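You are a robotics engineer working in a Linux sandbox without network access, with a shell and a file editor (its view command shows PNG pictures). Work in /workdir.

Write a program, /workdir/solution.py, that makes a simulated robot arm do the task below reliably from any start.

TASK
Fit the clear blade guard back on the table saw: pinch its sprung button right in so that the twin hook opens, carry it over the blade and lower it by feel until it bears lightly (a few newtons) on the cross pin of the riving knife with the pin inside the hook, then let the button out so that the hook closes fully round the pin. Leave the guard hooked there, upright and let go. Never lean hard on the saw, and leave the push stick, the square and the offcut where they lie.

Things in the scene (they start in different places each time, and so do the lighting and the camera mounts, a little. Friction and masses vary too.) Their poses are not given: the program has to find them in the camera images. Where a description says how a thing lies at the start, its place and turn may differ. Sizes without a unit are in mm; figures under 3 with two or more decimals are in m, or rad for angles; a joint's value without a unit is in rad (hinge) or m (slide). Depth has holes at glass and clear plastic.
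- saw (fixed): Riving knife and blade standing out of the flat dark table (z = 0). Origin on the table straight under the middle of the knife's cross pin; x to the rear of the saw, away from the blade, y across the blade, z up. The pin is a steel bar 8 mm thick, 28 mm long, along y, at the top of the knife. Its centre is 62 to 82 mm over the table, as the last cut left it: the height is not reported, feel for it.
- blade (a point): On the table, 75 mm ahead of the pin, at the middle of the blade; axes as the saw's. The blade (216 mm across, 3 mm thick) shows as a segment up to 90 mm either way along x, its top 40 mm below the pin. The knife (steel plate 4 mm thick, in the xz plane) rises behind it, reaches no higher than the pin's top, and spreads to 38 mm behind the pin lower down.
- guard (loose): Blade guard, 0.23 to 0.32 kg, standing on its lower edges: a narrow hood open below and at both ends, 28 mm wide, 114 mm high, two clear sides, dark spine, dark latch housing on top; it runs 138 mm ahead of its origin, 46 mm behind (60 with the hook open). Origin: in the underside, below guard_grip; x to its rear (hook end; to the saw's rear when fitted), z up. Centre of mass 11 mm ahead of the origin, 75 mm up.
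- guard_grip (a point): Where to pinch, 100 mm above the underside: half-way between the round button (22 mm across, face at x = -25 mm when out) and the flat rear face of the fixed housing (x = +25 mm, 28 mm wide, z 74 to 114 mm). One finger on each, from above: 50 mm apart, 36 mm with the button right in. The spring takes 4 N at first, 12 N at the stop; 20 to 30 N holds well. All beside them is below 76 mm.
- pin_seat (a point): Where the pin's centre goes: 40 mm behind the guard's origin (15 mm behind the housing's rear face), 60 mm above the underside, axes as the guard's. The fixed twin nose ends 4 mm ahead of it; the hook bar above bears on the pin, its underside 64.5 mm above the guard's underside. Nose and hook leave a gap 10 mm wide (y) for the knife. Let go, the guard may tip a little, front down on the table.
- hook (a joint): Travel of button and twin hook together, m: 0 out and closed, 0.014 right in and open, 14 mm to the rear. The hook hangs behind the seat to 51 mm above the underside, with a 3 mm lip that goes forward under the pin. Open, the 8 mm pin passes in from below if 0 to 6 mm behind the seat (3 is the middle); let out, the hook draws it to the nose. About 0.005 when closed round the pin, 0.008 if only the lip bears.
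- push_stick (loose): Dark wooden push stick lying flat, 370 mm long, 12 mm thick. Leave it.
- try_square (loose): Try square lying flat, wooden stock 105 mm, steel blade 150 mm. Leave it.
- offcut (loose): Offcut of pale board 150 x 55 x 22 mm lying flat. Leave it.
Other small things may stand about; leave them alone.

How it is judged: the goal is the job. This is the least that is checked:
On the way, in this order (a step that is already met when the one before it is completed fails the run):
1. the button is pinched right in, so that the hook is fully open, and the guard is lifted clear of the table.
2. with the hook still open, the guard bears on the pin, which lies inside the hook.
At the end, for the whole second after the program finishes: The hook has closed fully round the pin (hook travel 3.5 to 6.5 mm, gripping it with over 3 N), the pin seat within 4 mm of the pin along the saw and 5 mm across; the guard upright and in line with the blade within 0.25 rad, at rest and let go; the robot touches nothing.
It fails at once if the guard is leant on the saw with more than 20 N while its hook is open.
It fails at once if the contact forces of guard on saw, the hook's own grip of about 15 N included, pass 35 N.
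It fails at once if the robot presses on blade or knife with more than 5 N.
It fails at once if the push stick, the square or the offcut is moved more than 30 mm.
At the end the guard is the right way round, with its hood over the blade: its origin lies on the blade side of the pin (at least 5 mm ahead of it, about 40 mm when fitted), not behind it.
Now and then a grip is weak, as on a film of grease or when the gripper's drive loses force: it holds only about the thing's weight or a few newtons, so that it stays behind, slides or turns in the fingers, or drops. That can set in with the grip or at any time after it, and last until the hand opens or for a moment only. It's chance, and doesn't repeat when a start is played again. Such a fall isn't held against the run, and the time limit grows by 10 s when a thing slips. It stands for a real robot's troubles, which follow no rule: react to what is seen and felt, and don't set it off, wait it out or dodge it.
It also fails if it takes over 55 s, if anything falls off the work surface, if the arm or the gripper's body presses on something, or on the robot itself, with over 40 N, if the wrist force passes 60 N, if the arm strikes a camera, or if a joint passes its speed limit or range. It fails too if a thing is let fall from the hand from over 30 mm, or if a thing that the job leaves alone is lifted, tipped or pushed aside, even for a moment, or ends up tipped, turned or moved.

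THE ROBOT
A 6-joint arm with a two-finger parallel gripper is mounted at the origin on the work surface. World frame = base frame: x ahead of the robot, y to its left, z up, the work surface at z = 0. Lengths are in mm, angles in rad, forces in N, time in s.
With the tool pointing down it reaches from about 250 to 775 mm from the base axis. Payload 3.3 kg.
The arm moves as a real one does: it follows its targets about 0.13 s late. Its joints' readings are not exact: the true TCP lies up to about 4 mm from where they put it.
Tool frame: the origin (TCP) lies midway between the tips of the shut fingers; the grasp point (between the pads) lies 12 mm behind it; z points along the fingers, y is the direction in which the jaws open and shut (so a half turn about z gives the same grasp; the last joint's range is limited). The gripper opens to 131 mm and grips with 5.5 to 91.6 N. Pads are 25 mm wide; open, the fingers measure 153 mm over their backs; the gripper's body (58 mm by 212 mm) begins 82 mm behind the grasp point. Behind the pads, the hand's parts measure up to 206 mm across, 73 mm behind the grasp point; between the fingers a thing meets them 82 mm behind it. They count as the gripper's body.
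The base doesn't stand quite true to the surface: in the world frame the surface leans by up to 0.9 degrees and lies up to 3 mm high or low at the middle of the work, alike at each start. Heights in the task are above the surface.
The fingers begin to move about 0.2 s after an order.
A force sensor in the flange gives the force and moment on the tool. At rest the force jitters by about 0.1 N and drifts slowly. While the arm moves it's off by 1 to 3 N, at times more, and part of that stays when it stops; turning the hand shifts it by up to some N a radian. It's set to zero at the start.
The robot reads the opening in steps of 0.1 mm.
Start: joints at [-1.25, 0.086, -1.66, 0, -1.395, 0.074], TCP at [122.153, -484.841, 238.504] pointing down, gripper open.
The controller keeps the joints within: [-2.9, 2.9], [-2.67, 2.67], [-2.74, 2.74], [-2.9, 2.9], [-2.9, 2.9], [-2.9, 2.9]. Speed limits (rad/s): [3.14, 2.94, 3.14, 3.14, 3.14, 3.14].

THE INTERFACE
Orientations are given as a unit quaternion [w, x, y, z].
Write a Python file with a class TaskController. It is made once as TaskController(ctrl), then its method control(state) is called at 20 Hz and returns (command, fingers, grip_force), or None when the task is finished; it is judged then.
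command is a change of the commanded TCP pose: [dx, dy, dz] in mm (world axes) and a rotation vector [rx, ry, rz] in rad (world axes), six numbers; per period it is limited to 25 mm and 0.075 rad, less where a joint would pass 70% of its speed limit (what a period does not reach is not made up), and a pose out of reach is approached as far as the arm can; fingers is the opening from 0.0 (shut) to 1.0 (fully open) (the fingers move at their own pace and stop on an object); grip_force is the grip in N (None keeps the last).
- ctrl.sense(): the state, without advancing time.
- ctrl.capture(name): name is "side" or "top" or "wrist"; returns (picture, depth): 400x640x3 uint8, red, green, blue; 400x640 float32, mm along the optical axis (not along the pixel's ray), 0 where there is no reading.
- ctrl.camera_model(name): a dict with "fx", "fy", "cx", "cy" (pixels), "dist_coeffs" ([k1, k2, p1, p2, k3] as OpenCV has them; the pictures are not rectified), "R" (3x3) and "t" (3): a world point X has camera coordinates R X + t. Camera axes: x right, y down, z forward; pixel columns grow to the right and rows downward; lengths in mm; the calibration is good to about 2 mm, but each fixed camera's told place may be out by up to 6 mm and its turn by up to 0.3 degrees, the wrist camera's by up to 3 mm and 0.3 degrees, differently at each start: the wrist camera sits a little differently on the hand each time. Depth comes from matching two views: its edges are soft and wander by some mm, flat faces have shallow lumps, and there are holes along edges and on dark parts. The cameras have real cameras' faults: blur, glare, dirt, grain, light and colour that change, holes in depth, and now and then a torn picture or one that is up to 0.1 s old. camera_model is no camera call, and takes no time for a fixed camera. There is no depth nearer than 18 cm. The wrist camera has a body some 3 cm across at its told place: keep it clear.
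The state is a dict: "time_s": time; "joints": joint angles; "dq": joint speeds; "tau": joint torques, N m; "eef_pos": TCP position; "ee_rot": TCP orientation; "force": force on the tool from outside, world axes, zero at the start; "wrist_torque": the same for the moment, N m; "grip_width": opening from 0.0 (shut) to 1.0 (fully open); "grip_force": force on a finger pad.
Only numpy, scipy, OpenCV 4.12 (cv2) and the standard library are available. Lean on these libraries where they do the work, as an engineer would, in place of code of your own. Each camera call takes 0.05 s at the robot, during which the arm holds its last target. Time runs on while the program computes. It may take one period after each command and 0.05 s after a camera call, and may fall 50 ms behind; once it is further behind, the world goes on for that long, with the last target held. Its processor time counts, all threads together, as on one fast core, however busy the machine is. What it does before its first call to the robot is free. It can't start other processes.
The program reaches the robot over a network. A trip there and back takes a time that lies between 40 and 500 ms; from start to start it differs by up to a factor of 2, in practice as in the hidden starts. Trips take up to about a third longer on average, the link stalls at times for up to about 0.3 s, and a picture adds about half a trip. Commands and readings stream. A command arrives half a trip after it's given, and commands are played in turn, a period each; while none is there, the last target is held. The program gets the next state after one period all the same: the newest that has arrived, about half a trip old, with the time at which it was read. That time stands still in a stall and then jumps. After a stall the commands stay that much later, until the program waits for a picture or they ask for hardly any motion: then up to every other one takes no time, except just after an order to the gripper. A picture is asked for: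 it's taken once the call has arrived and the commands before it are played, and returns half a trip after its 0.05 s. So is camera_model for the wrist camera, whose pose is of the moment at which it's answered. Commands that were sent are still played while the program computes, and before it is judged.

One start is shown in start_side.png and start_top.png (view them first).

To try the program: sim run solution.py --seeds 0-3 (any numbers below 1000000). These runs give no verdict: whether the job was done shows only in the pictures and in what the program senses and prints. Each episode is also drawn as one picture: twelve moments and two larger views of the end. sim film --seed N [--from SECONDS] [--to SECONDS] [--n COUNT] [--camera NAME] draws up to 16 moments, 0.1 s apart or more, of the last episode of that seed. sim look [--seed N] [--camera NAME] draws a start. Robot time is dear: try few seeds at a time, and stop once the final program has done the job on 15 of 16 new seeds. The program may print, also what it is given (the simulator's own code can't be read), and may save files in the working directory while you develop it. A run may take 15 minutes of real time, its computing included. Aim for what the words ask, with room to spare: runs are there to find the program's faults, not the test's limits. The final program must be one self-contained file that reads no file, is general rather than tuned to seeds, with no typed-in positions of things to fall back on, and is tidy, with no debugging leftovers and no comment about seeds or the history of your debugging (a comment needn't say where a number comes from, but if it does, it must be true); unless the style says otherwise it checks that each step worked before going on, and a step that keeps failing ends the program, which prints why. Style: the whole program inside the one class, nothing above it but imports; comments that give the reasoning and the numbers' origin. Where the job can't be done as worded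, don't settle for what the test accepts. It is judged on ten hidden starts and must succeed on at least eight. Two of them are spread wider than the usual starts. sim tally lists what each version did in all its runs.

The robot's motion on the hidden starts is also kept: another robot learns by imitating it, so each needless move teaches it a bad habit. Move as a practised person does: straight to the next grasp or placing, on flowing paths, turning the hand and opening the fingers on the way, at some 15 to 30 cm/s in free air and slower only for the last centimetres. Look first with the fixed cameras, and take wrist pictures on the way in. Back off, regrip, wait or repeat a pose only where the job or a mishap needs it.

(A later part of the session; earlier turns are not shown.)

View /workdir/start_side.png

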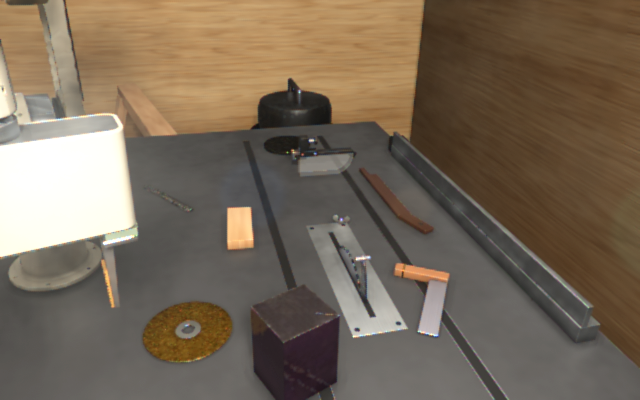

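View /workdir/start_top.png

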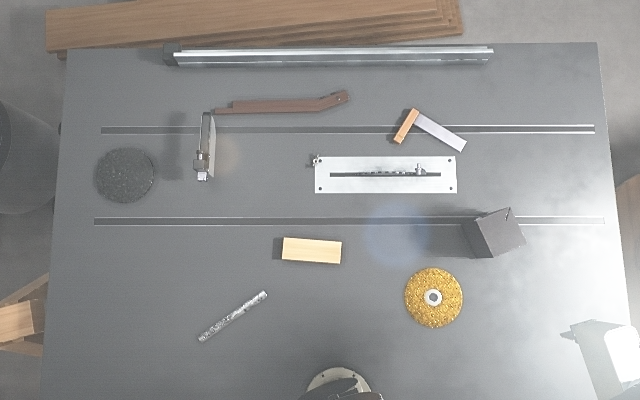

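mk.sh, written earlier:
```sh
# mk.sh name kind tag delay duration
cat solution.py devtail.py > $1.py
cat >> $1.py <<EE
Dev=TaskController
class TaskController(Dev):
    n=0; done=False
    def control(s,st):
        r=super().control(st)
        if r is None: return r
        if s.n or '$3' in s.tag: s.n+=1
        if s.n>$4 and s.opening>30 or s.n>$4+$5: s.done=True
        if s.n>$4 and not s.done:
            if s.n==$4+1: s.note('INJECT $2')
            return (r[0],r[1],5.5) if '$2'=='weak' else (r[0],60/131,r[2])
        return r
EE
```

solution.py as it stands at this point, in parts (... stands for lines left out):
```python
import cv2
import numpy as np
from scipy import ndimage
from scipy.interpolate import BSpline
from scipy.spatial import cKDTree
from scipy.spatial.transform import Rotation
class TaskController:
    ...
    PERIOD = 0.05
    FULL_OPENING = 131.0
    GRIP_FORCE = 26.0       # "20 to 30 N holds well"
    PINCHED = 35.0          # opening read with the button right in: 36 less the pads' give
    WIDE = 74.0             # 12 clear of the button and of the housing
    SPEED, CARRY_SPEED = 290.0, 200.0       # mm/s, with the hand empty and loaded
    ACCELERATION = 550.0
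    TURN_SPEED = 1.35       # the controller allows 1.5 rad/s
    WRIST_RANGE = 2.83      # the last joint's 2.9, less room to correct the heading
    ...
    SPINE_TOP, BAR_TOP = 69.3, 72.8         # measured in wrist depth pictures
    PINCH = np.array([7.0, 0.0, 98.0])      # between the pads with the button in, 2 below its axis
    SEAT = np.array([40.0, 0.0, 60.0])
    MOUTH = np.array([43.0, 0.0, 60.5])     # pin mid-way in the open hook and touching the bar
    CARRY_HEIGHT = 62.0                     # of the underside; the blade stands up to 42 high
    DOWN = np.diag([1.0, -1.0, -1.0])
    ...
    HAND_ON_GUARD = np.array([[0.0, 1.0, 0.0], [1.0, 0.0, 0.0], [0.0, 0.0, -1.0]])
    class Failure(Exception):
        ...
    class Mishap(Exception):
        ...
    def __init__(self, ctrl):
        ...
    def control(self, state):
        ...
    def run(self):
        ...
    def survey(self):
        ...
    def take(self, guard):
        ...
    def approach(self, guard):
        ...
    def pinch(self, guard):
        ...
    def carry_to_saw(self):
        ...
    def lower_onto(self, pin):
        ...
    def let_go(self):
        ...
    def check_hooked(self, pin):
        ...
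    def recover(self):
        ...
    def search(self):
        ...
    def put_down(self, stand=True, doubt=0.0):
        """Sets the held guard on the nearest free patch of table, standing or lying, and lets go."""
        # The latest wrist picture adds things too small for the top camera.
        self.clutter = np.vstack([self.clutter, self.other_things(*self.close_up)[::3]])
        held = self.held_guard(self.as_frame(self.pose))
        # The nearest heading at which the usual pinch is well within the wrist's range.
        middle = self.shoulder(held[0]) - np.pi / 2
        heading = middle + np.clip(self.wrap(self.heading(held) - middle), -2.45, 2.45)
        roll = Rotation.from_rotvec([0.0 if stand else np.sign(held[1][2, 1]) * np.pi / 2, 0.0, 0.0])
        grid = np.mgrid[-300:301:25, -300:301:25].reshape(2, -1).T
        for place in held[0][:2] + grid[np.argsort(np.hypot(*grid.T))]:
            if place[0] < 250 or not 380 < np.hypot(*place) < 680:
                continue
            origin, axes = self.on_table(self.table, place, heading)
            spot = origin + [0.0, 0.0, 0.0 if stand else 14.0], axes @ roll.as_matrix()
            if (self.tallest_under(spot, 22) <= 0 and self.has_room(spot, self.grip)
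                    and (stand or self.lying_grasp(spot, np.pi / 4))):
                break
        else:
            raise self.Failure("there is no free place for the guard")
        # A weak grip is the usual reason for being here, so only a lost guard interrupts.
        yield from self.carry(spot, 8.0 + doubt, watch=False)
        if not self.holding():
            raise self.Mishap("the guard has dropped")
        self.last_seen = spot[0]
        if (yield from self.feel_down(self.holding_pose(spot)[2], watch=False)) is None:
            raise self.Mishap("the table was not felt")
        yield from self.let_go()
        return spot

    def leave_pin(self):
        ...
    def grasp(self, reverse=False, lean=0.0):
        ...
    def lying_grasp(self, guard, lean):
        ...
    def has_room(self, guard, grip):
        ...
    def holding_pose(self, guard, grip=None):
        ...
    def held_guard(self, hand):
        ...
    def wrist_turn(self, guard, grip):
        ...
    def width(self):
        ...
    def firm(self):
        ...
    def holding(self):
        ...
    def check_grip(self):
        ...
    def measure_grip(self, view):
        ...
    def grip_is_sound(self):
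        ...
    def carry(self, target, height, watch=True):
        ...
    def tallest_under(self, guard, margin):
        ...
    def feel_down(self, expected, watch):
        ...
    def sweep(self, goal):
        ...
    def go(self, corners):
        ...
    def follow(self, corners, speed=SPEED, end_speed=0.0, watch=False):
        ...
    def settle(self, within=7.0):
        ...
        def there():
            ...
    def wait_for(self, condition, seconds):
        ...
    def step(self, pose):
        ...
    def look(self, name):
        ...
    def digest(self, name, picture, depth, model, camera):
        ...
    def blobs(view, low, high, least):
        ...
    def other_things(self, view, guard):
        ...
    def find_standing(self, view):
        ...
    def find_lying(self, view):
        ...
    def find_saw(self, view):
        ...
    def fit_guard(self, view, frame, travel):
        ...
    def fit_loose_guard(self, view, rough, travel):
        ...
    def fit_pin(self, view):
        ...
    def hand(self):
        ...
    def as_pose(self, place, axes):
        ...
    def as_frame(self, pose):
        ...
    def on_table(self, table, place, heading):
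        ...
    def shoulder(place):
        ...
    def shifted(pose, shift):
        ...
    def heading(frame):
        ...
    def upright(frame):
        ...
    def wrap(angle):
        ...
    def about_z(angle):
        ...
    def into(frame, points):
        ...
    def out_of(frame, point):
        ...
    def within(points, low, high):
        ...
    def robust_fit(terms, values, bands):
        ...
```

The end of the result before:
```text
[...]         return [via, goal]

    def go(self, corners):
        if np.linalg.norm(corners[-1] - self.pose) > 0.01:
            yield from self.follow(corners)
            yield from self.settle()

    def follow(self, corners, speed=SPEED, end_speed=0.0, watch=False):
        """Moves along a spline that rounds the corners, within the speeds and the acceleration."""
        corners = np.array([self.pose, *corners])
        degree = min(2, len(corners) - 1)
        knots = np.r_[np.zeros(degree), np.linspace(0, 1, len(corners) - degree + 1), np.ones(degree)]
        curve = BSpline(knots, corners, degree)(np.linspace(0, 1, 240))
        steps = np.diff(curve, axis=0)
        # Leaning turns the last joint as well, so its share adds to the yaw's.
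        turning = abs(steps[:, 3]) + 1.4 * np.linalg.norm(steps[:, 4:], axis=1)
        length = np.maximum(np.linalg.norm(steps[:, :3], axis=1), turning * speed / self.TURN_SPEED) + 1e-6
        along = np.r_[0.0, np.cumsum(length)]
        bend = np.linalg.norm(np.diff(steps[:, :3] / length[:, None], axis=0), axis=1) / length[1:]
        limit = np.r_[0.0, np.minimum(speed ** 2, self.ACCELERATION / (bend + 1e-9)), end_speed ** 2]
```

```bash
cd /workdir; sed -i 's/# A weak grip is the usual reason for being here, so only a lost guard interrupts./# A weak grip is the usual reason for being here, so the button may be out on the way./' solution.py; sim run solution.py --seeds 100-107 | grep -v printed
```

```text
seed 100: ran (18.34 s, 0.17 s of it while the program computed)
  peaks (forces smoothed over 0.04 s; joint_speed as a share of its limit): {'wrist_N': 6.92, 'joint_speed': 0.22}
    The guard is hooked on the pin.
seed 101: ran (19.67 s, 0.15 s of it while the program computed)
  peaks (forces smoothed over 0.04 s; joint_speed as a share of its limit): {'wrist_N': 12.01, 'joint_speed': 0.22}
    The guard is hooked on the pin.
seed 102: ran (18.37 s, 0.14 s of it while the program computed)
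  peaks (forces smoothed over 0.04 s; joint_speed as a share of its limit): {'wrist_N': 7.66, 'joint_speed': 0.53}
    The guard is hooked on the pin.
seed 103: ran (30.36 s, 0.09 s of it while the program computed)
  peaks (forces smoothed over 0.04 s; joint_speed as a share of its limit): {'wrist_N': 9.46, 'joint_speed': 0.44}
    The guard is hooked on the pin.
seed 104: ran (17.73 s, 0.12 s of it while the program computed)
  peaks (forces smoothed over 0.04 s; joint_speed as a share of its limit): {'wrist_N': 7.0, 'joint_speed': 0.21}
    The guard is hooked on the pin.
seed 105: ran (18.48 s, 0.08 s of it while the program computed)
  peaks (forces smoothed over 0.04 s; joint_speed as a share of its limit): {'wrist_N': 6.37, 'joint_speed': 0.24}
    The guard is hooked on the pin.
seed 106: ran (17.59 s, 0.13 s of it while the program computed)
  peaks (forces smoothed over 0.04 s; joint_speed as a share of its limit): {'wrist_N': 6.19, 'joint_speed': 0.33}
    The guard is hooked on the pin.
seed 107: ran (30.28 s, 0.08 s of it while the program computed)
  peaks (forces smoothed over 0.04 s; joint_speed as a share of its limit): {'wrist_N': 9.26, 'joint_speed': 0.42}
    The guard is hooked on the pin.
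seed 100 drawn, picture: /workdir/pics/film_51_100.png
seed 101 drawn, picture: /workdir/pics/film_51_101.png
seed 102 drawn, picture: /workdir/pics/film_51_102.png
seed 103 drawn, picture: /workdir/pics/film_51_103.png
seed 104 drawn, picture: /workdir/pics/film_51_104.png
seed 105 drawn, picture: /workdir/pics/film_51_105.png
seed 106 drawn, picture: /workdir/pics/film_51_106.png
seed 107 drawn, picture: /workdir/pics/film_51_107.png
8 run
```

```bash
cd /workdir; sim run solution.py --seeds 108-115 | grep -v -E "printed|drawn"; python3 -c "
import cv2,glob,numpy as np
im=[]
for s in range(100,116):
    a=cv2.imread(sorted(glob.glob(f'pics/film_*_{s}.png'))[-1])[800:1000,0:480].copy(); cv2.putText(a,str(s),(5,20),0,.7,(0,0,255),2); im.append(a)
cv2.imwrite('m.png',np.vstack([np.hstack(im[i:i+4]) for i in range(0,16,4)]))"
```

View /workdir/m.png

View /workdir/pics/film_51_103.png

View /workdir/pics/film_51_107.png

```text
seed 108: ran (18.8 s, 0.15 s of it while the program computed)
  peaks (forces smoothed over 0.04 s; joint_speed as a share of its limit): {'wrist_N': 6.66, 'joint_speed': 0.26}
    The guard is hooked on the pin.
seed 109: ran (18.95 s, 0.09 s of it while the program computed)
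  peaks (forces smoothed over 0.04 s; joint_speed as a share of its limit): {'wrist_N': 7.2, 'joint_speed': 0.32}
    The guard is hooked on the pin.
seed 110: ran (19.0 s, 0.08 s of it while the program computed)
  peaks (forces smoothed over 0.04 s; joint_speed as a share of its limit): {'wrist_N': 7.25, 'joint_speed': 0.31}
    The guard is hooked on the pin.
seed 111: ran (30.52 s, 0.13 s of it while the program computed)
  peaks (forces smoothed over 0.04 s; joint_speed as a share of its limit): {'wrist_N': 11.59, 'joint_speed': 0.42}
    The guard is hooked on the pin.
seed 112: ran (18.65 s, 0.12 s of it while the program computed)
  peaks (forces smoothed over 0.04 s; joint_speed as a share of its limit): {'wrist_N': 6.66, 'joint_speed': 0.24}
    The guard is hooked on the pin.
seed 113: ran (19.13 s, 0.1 s of it while the program computed)
  peaks (forces smoothed over 0.04 s; joint_speed as a share of its limit): {'wrist_N': 7.25, 'joint_speed': 0.22}
    The guard is hooked on the pin.
seed 114: ran (30.79 s, 0.14 s of it while the program computed)
  peaks (forces smoothed over 0.04 s; joint_speed as a share of its limit): {'wrist_N': 14.71, 'joint_speed': 0.42}
    The guard is hooked on the pin.
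seed 115: ran (17.76 s, 0.09 s of it while the program computed)
  peaks (forces smoothed over 0.04 s; joint_speed as a share of its limit): {'wrist_N': 8.04, 'joint_speed': 0.22}
    The guard is hooked on the pin.
8 run
```

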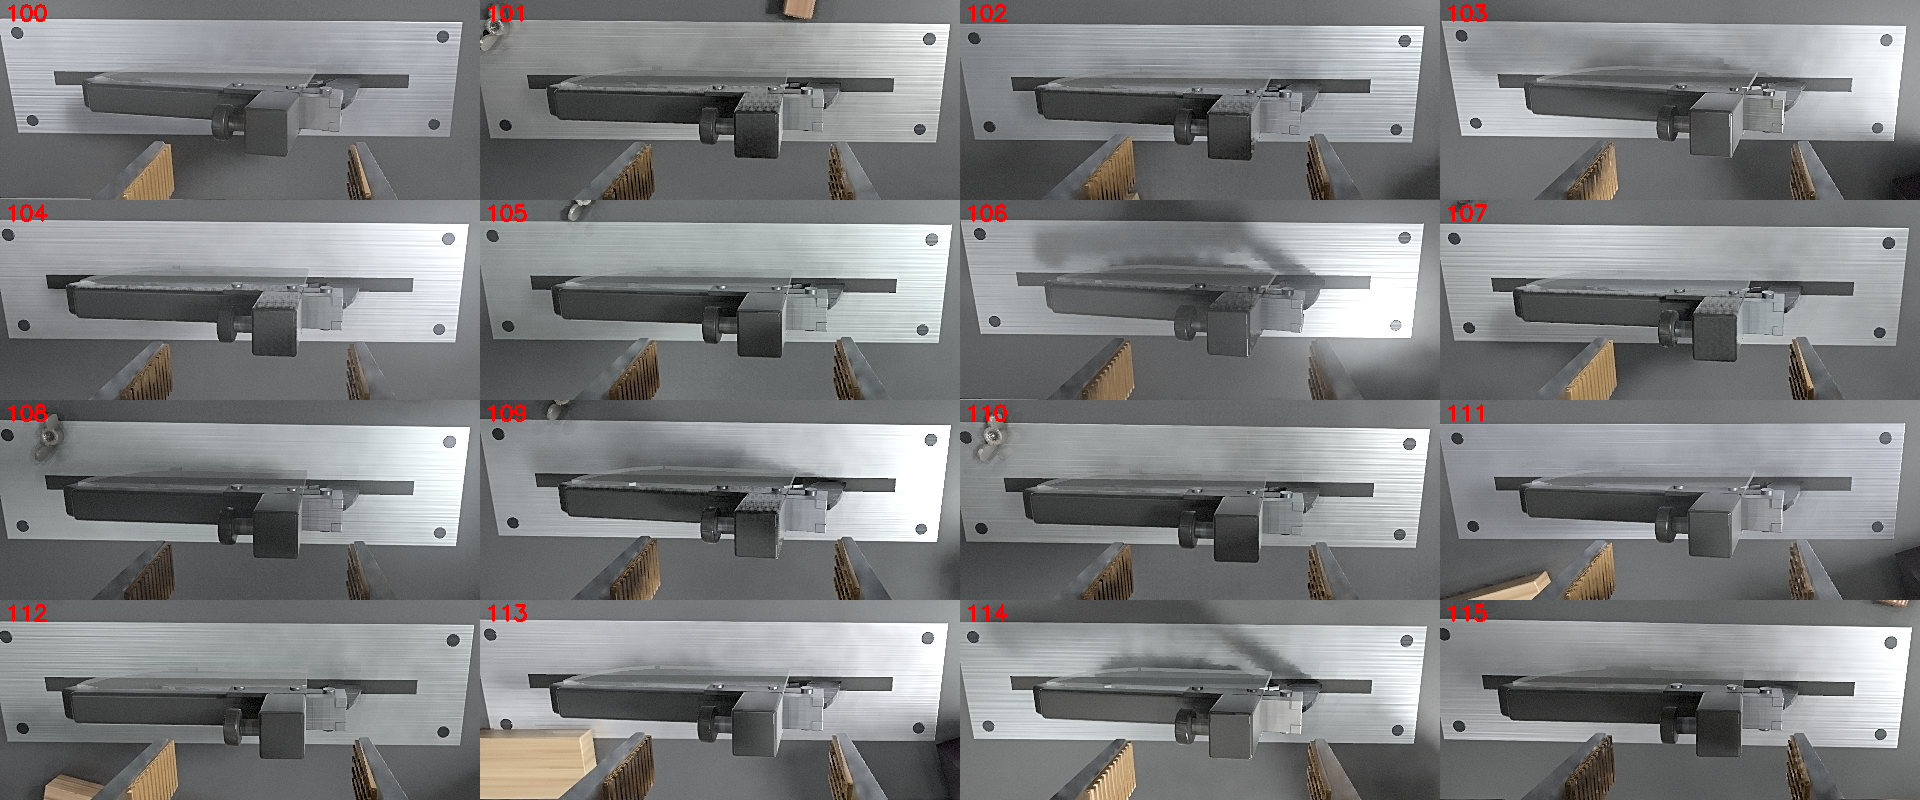

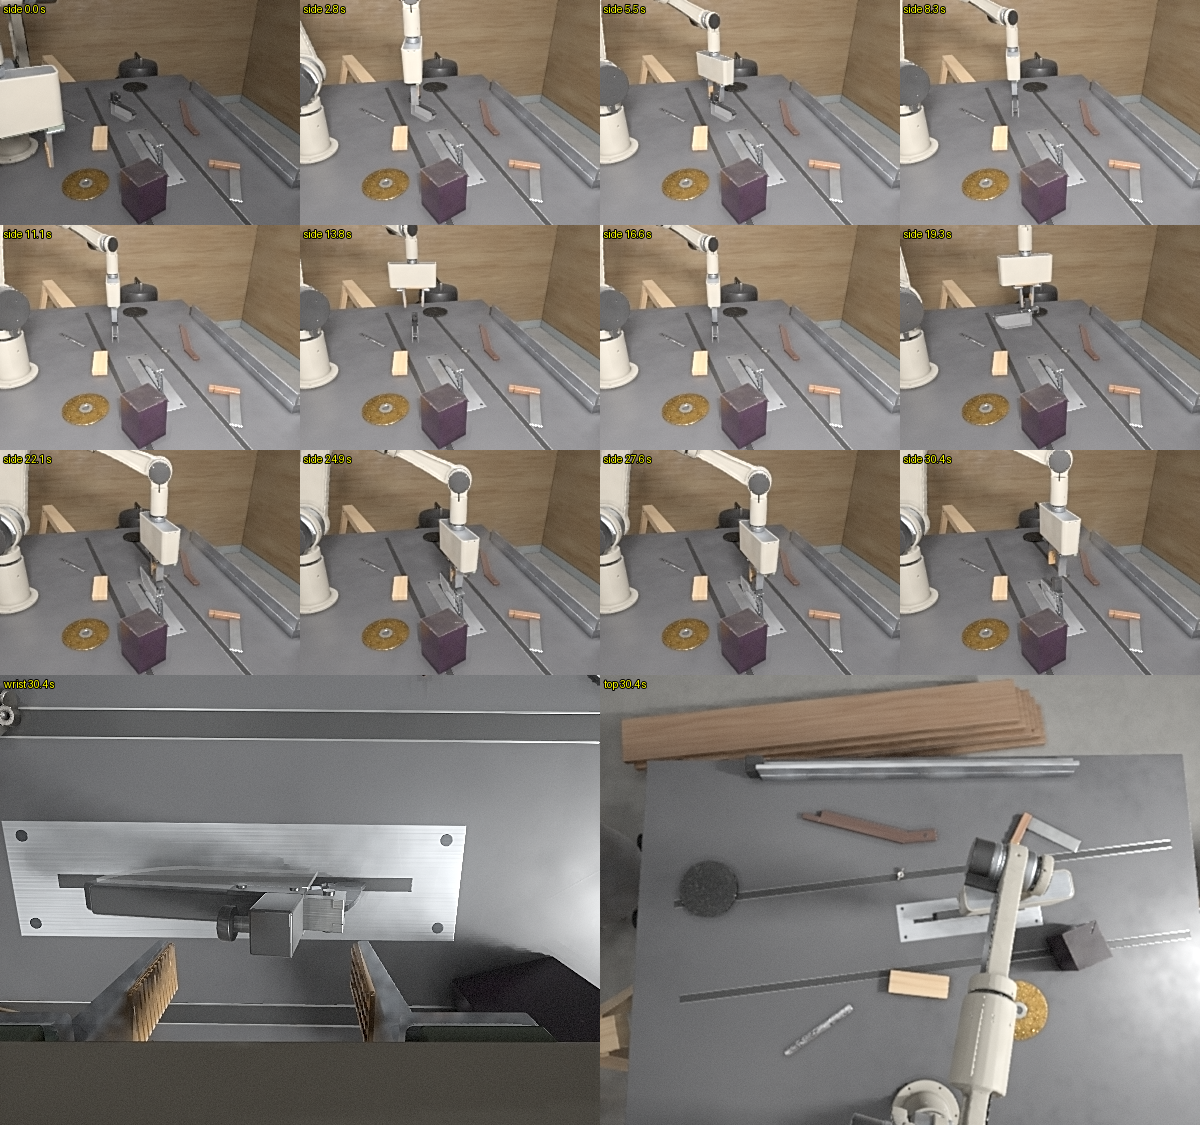

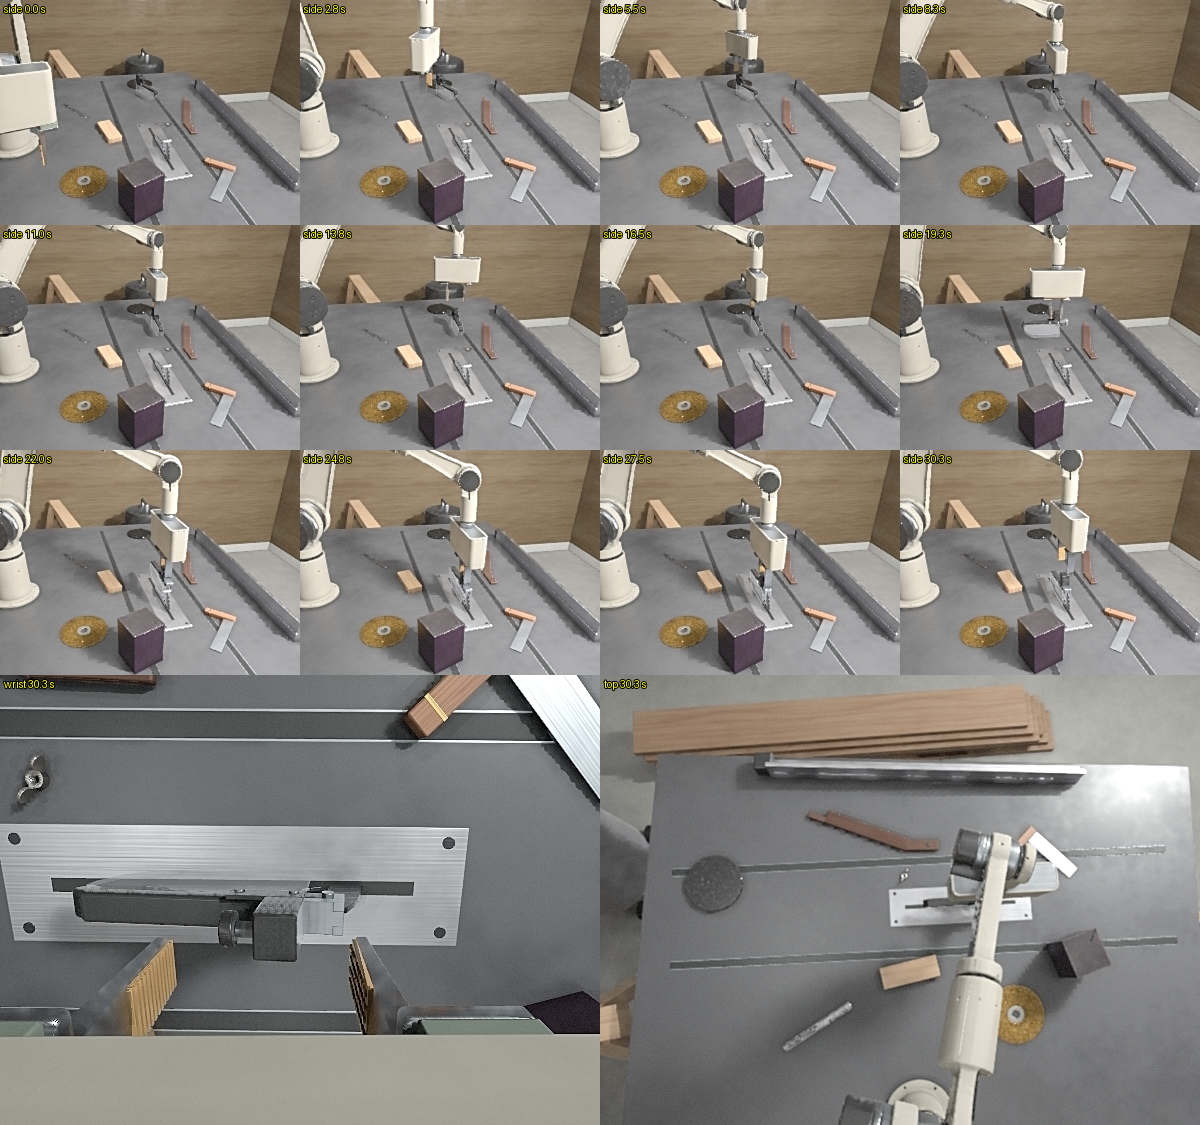

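```bash
cd /workdir; for s in 111 114; do sim film --seed $s --from 4.5 --to 30.4 --n 12 --camera top; done; sim tally | tail -30
```

```text
picture: /workdir/pics/part_1_111.png
picture: /workdir/pics/part_2_114.png
versions 1-6: 23 runs
version 7, dev.py: 8 runs, on seeds 7-14; peak wrist force 12 N, highest fall 0 mm, largest shift of a thing to be left alone 0 mm
version 8, fa.py: 1 runs, on seeds 7; peak wrist force 7 N, highest fall 0 mm, largest shift of a thing to be left alone 0 mm
version 9, fb.py: 2 runs, on seeds 8-9; peak wrist force 61 N, highest fall 40 mm, largest shift of a thing to be left alone 68 mm
version 10, dev.py: 1 runs, on seeds 24; peak wrist force 12 N, highest fall 0 mm, largest shift of a thing to be left alone 0 mm
version 11, fb.py: 1 runs, on seeds 8; peak wrist force 4 N, highest fall 40 mm, largest shift of a thing to be left alone 27 mm
version 12, fb.py: 1 runs, on seeds 7; peak wrist force 4 N, highest fall 91 mm, largest shift of a thing to be left alone 5 mm
version 13, fc.py: 1 runs, on seeds 9; peak wrist force 8 N, highest fall 0 mm, largest shift of a thing to be left alone 0 mm
version 14, fb.py: 2 runs, on seeds 23,26; peak wrist force 7 N, highest fall 33 mm, largest shift of a thing to be left alone 0 mm
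version 15, fd.py: 1 runs, on seeds 8; peak wrist force 33 N, highest fall 0 mm, largest shift of a thing to be left alone 0 mm
version 16, fb.py: 1 runs, on seeds 23; peak wrist force 8 N, highest fall 40 mm, largest shift of a thing to be left alone 0 mm
version 17, fd.py: 1 runs, on seeds 8; peak wrist force 14 N, highest fall 0 mm, largest shift of a thing to be left alone 0 mm
version 18, solution.py as it stands: 16 runs, on seeds 100-115; peak wrist force 15 N, highest fall 0 mm, largest shift of a thing to be left alone 0 mm
```

View /workdir/pics/part_2_114.png

View /workdir/pics/part_1_111.png

```bash
cd /workdir; grep -n -i -E "seed|open\(|pickle|note|debug" solution.py; wc -l solution.py; mkdir -p dev_files; mv d *.txt mk.sh m*.png v?.py f?.py dev.py devtail.py grab.py probe.py common.py lg.py dev_files/; ls
```

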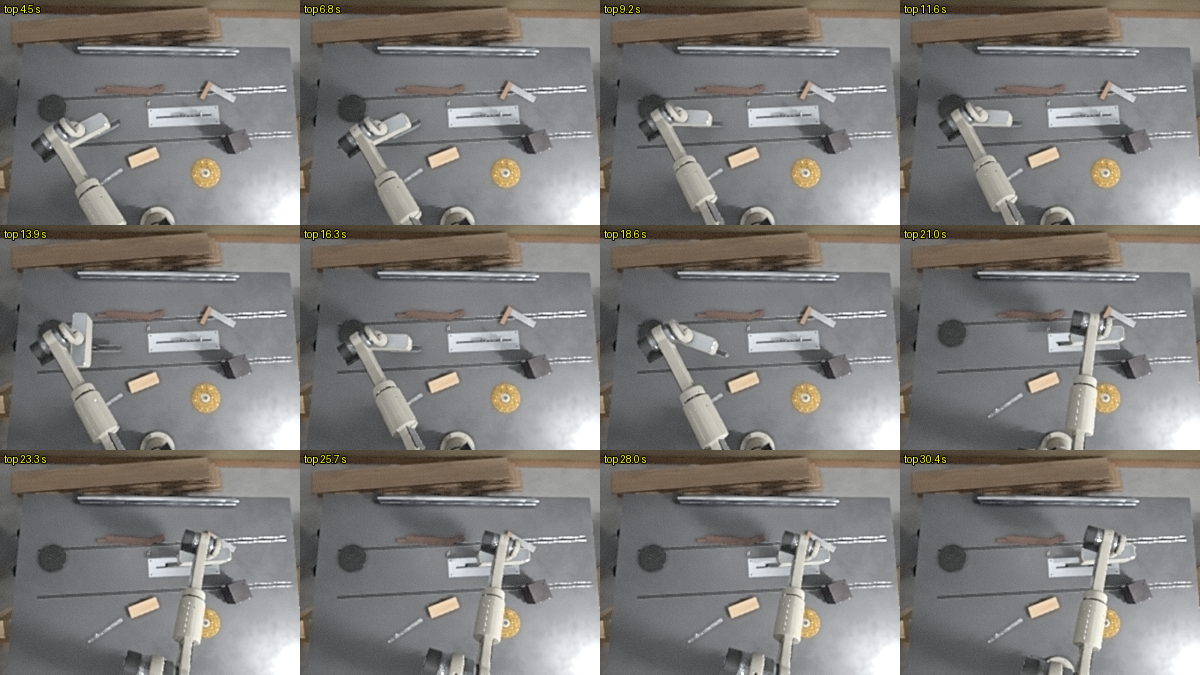

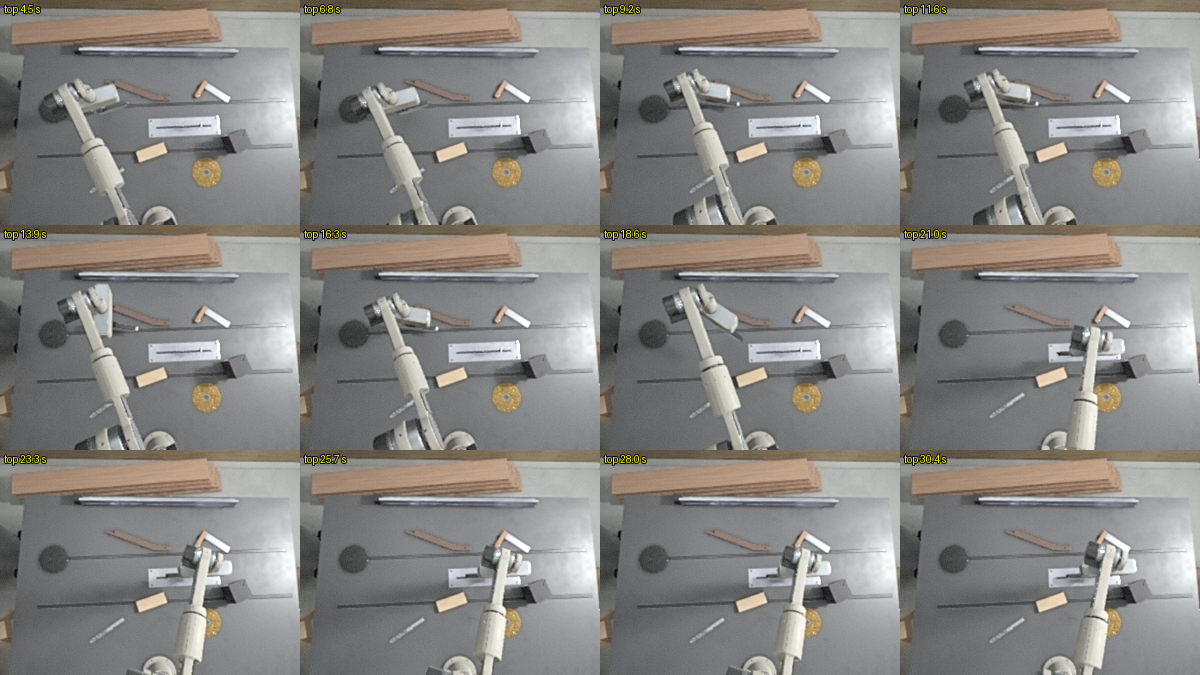

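```text
780 solution.py
dev_files
pics
solution.py
start_side.png
start_top.png
```

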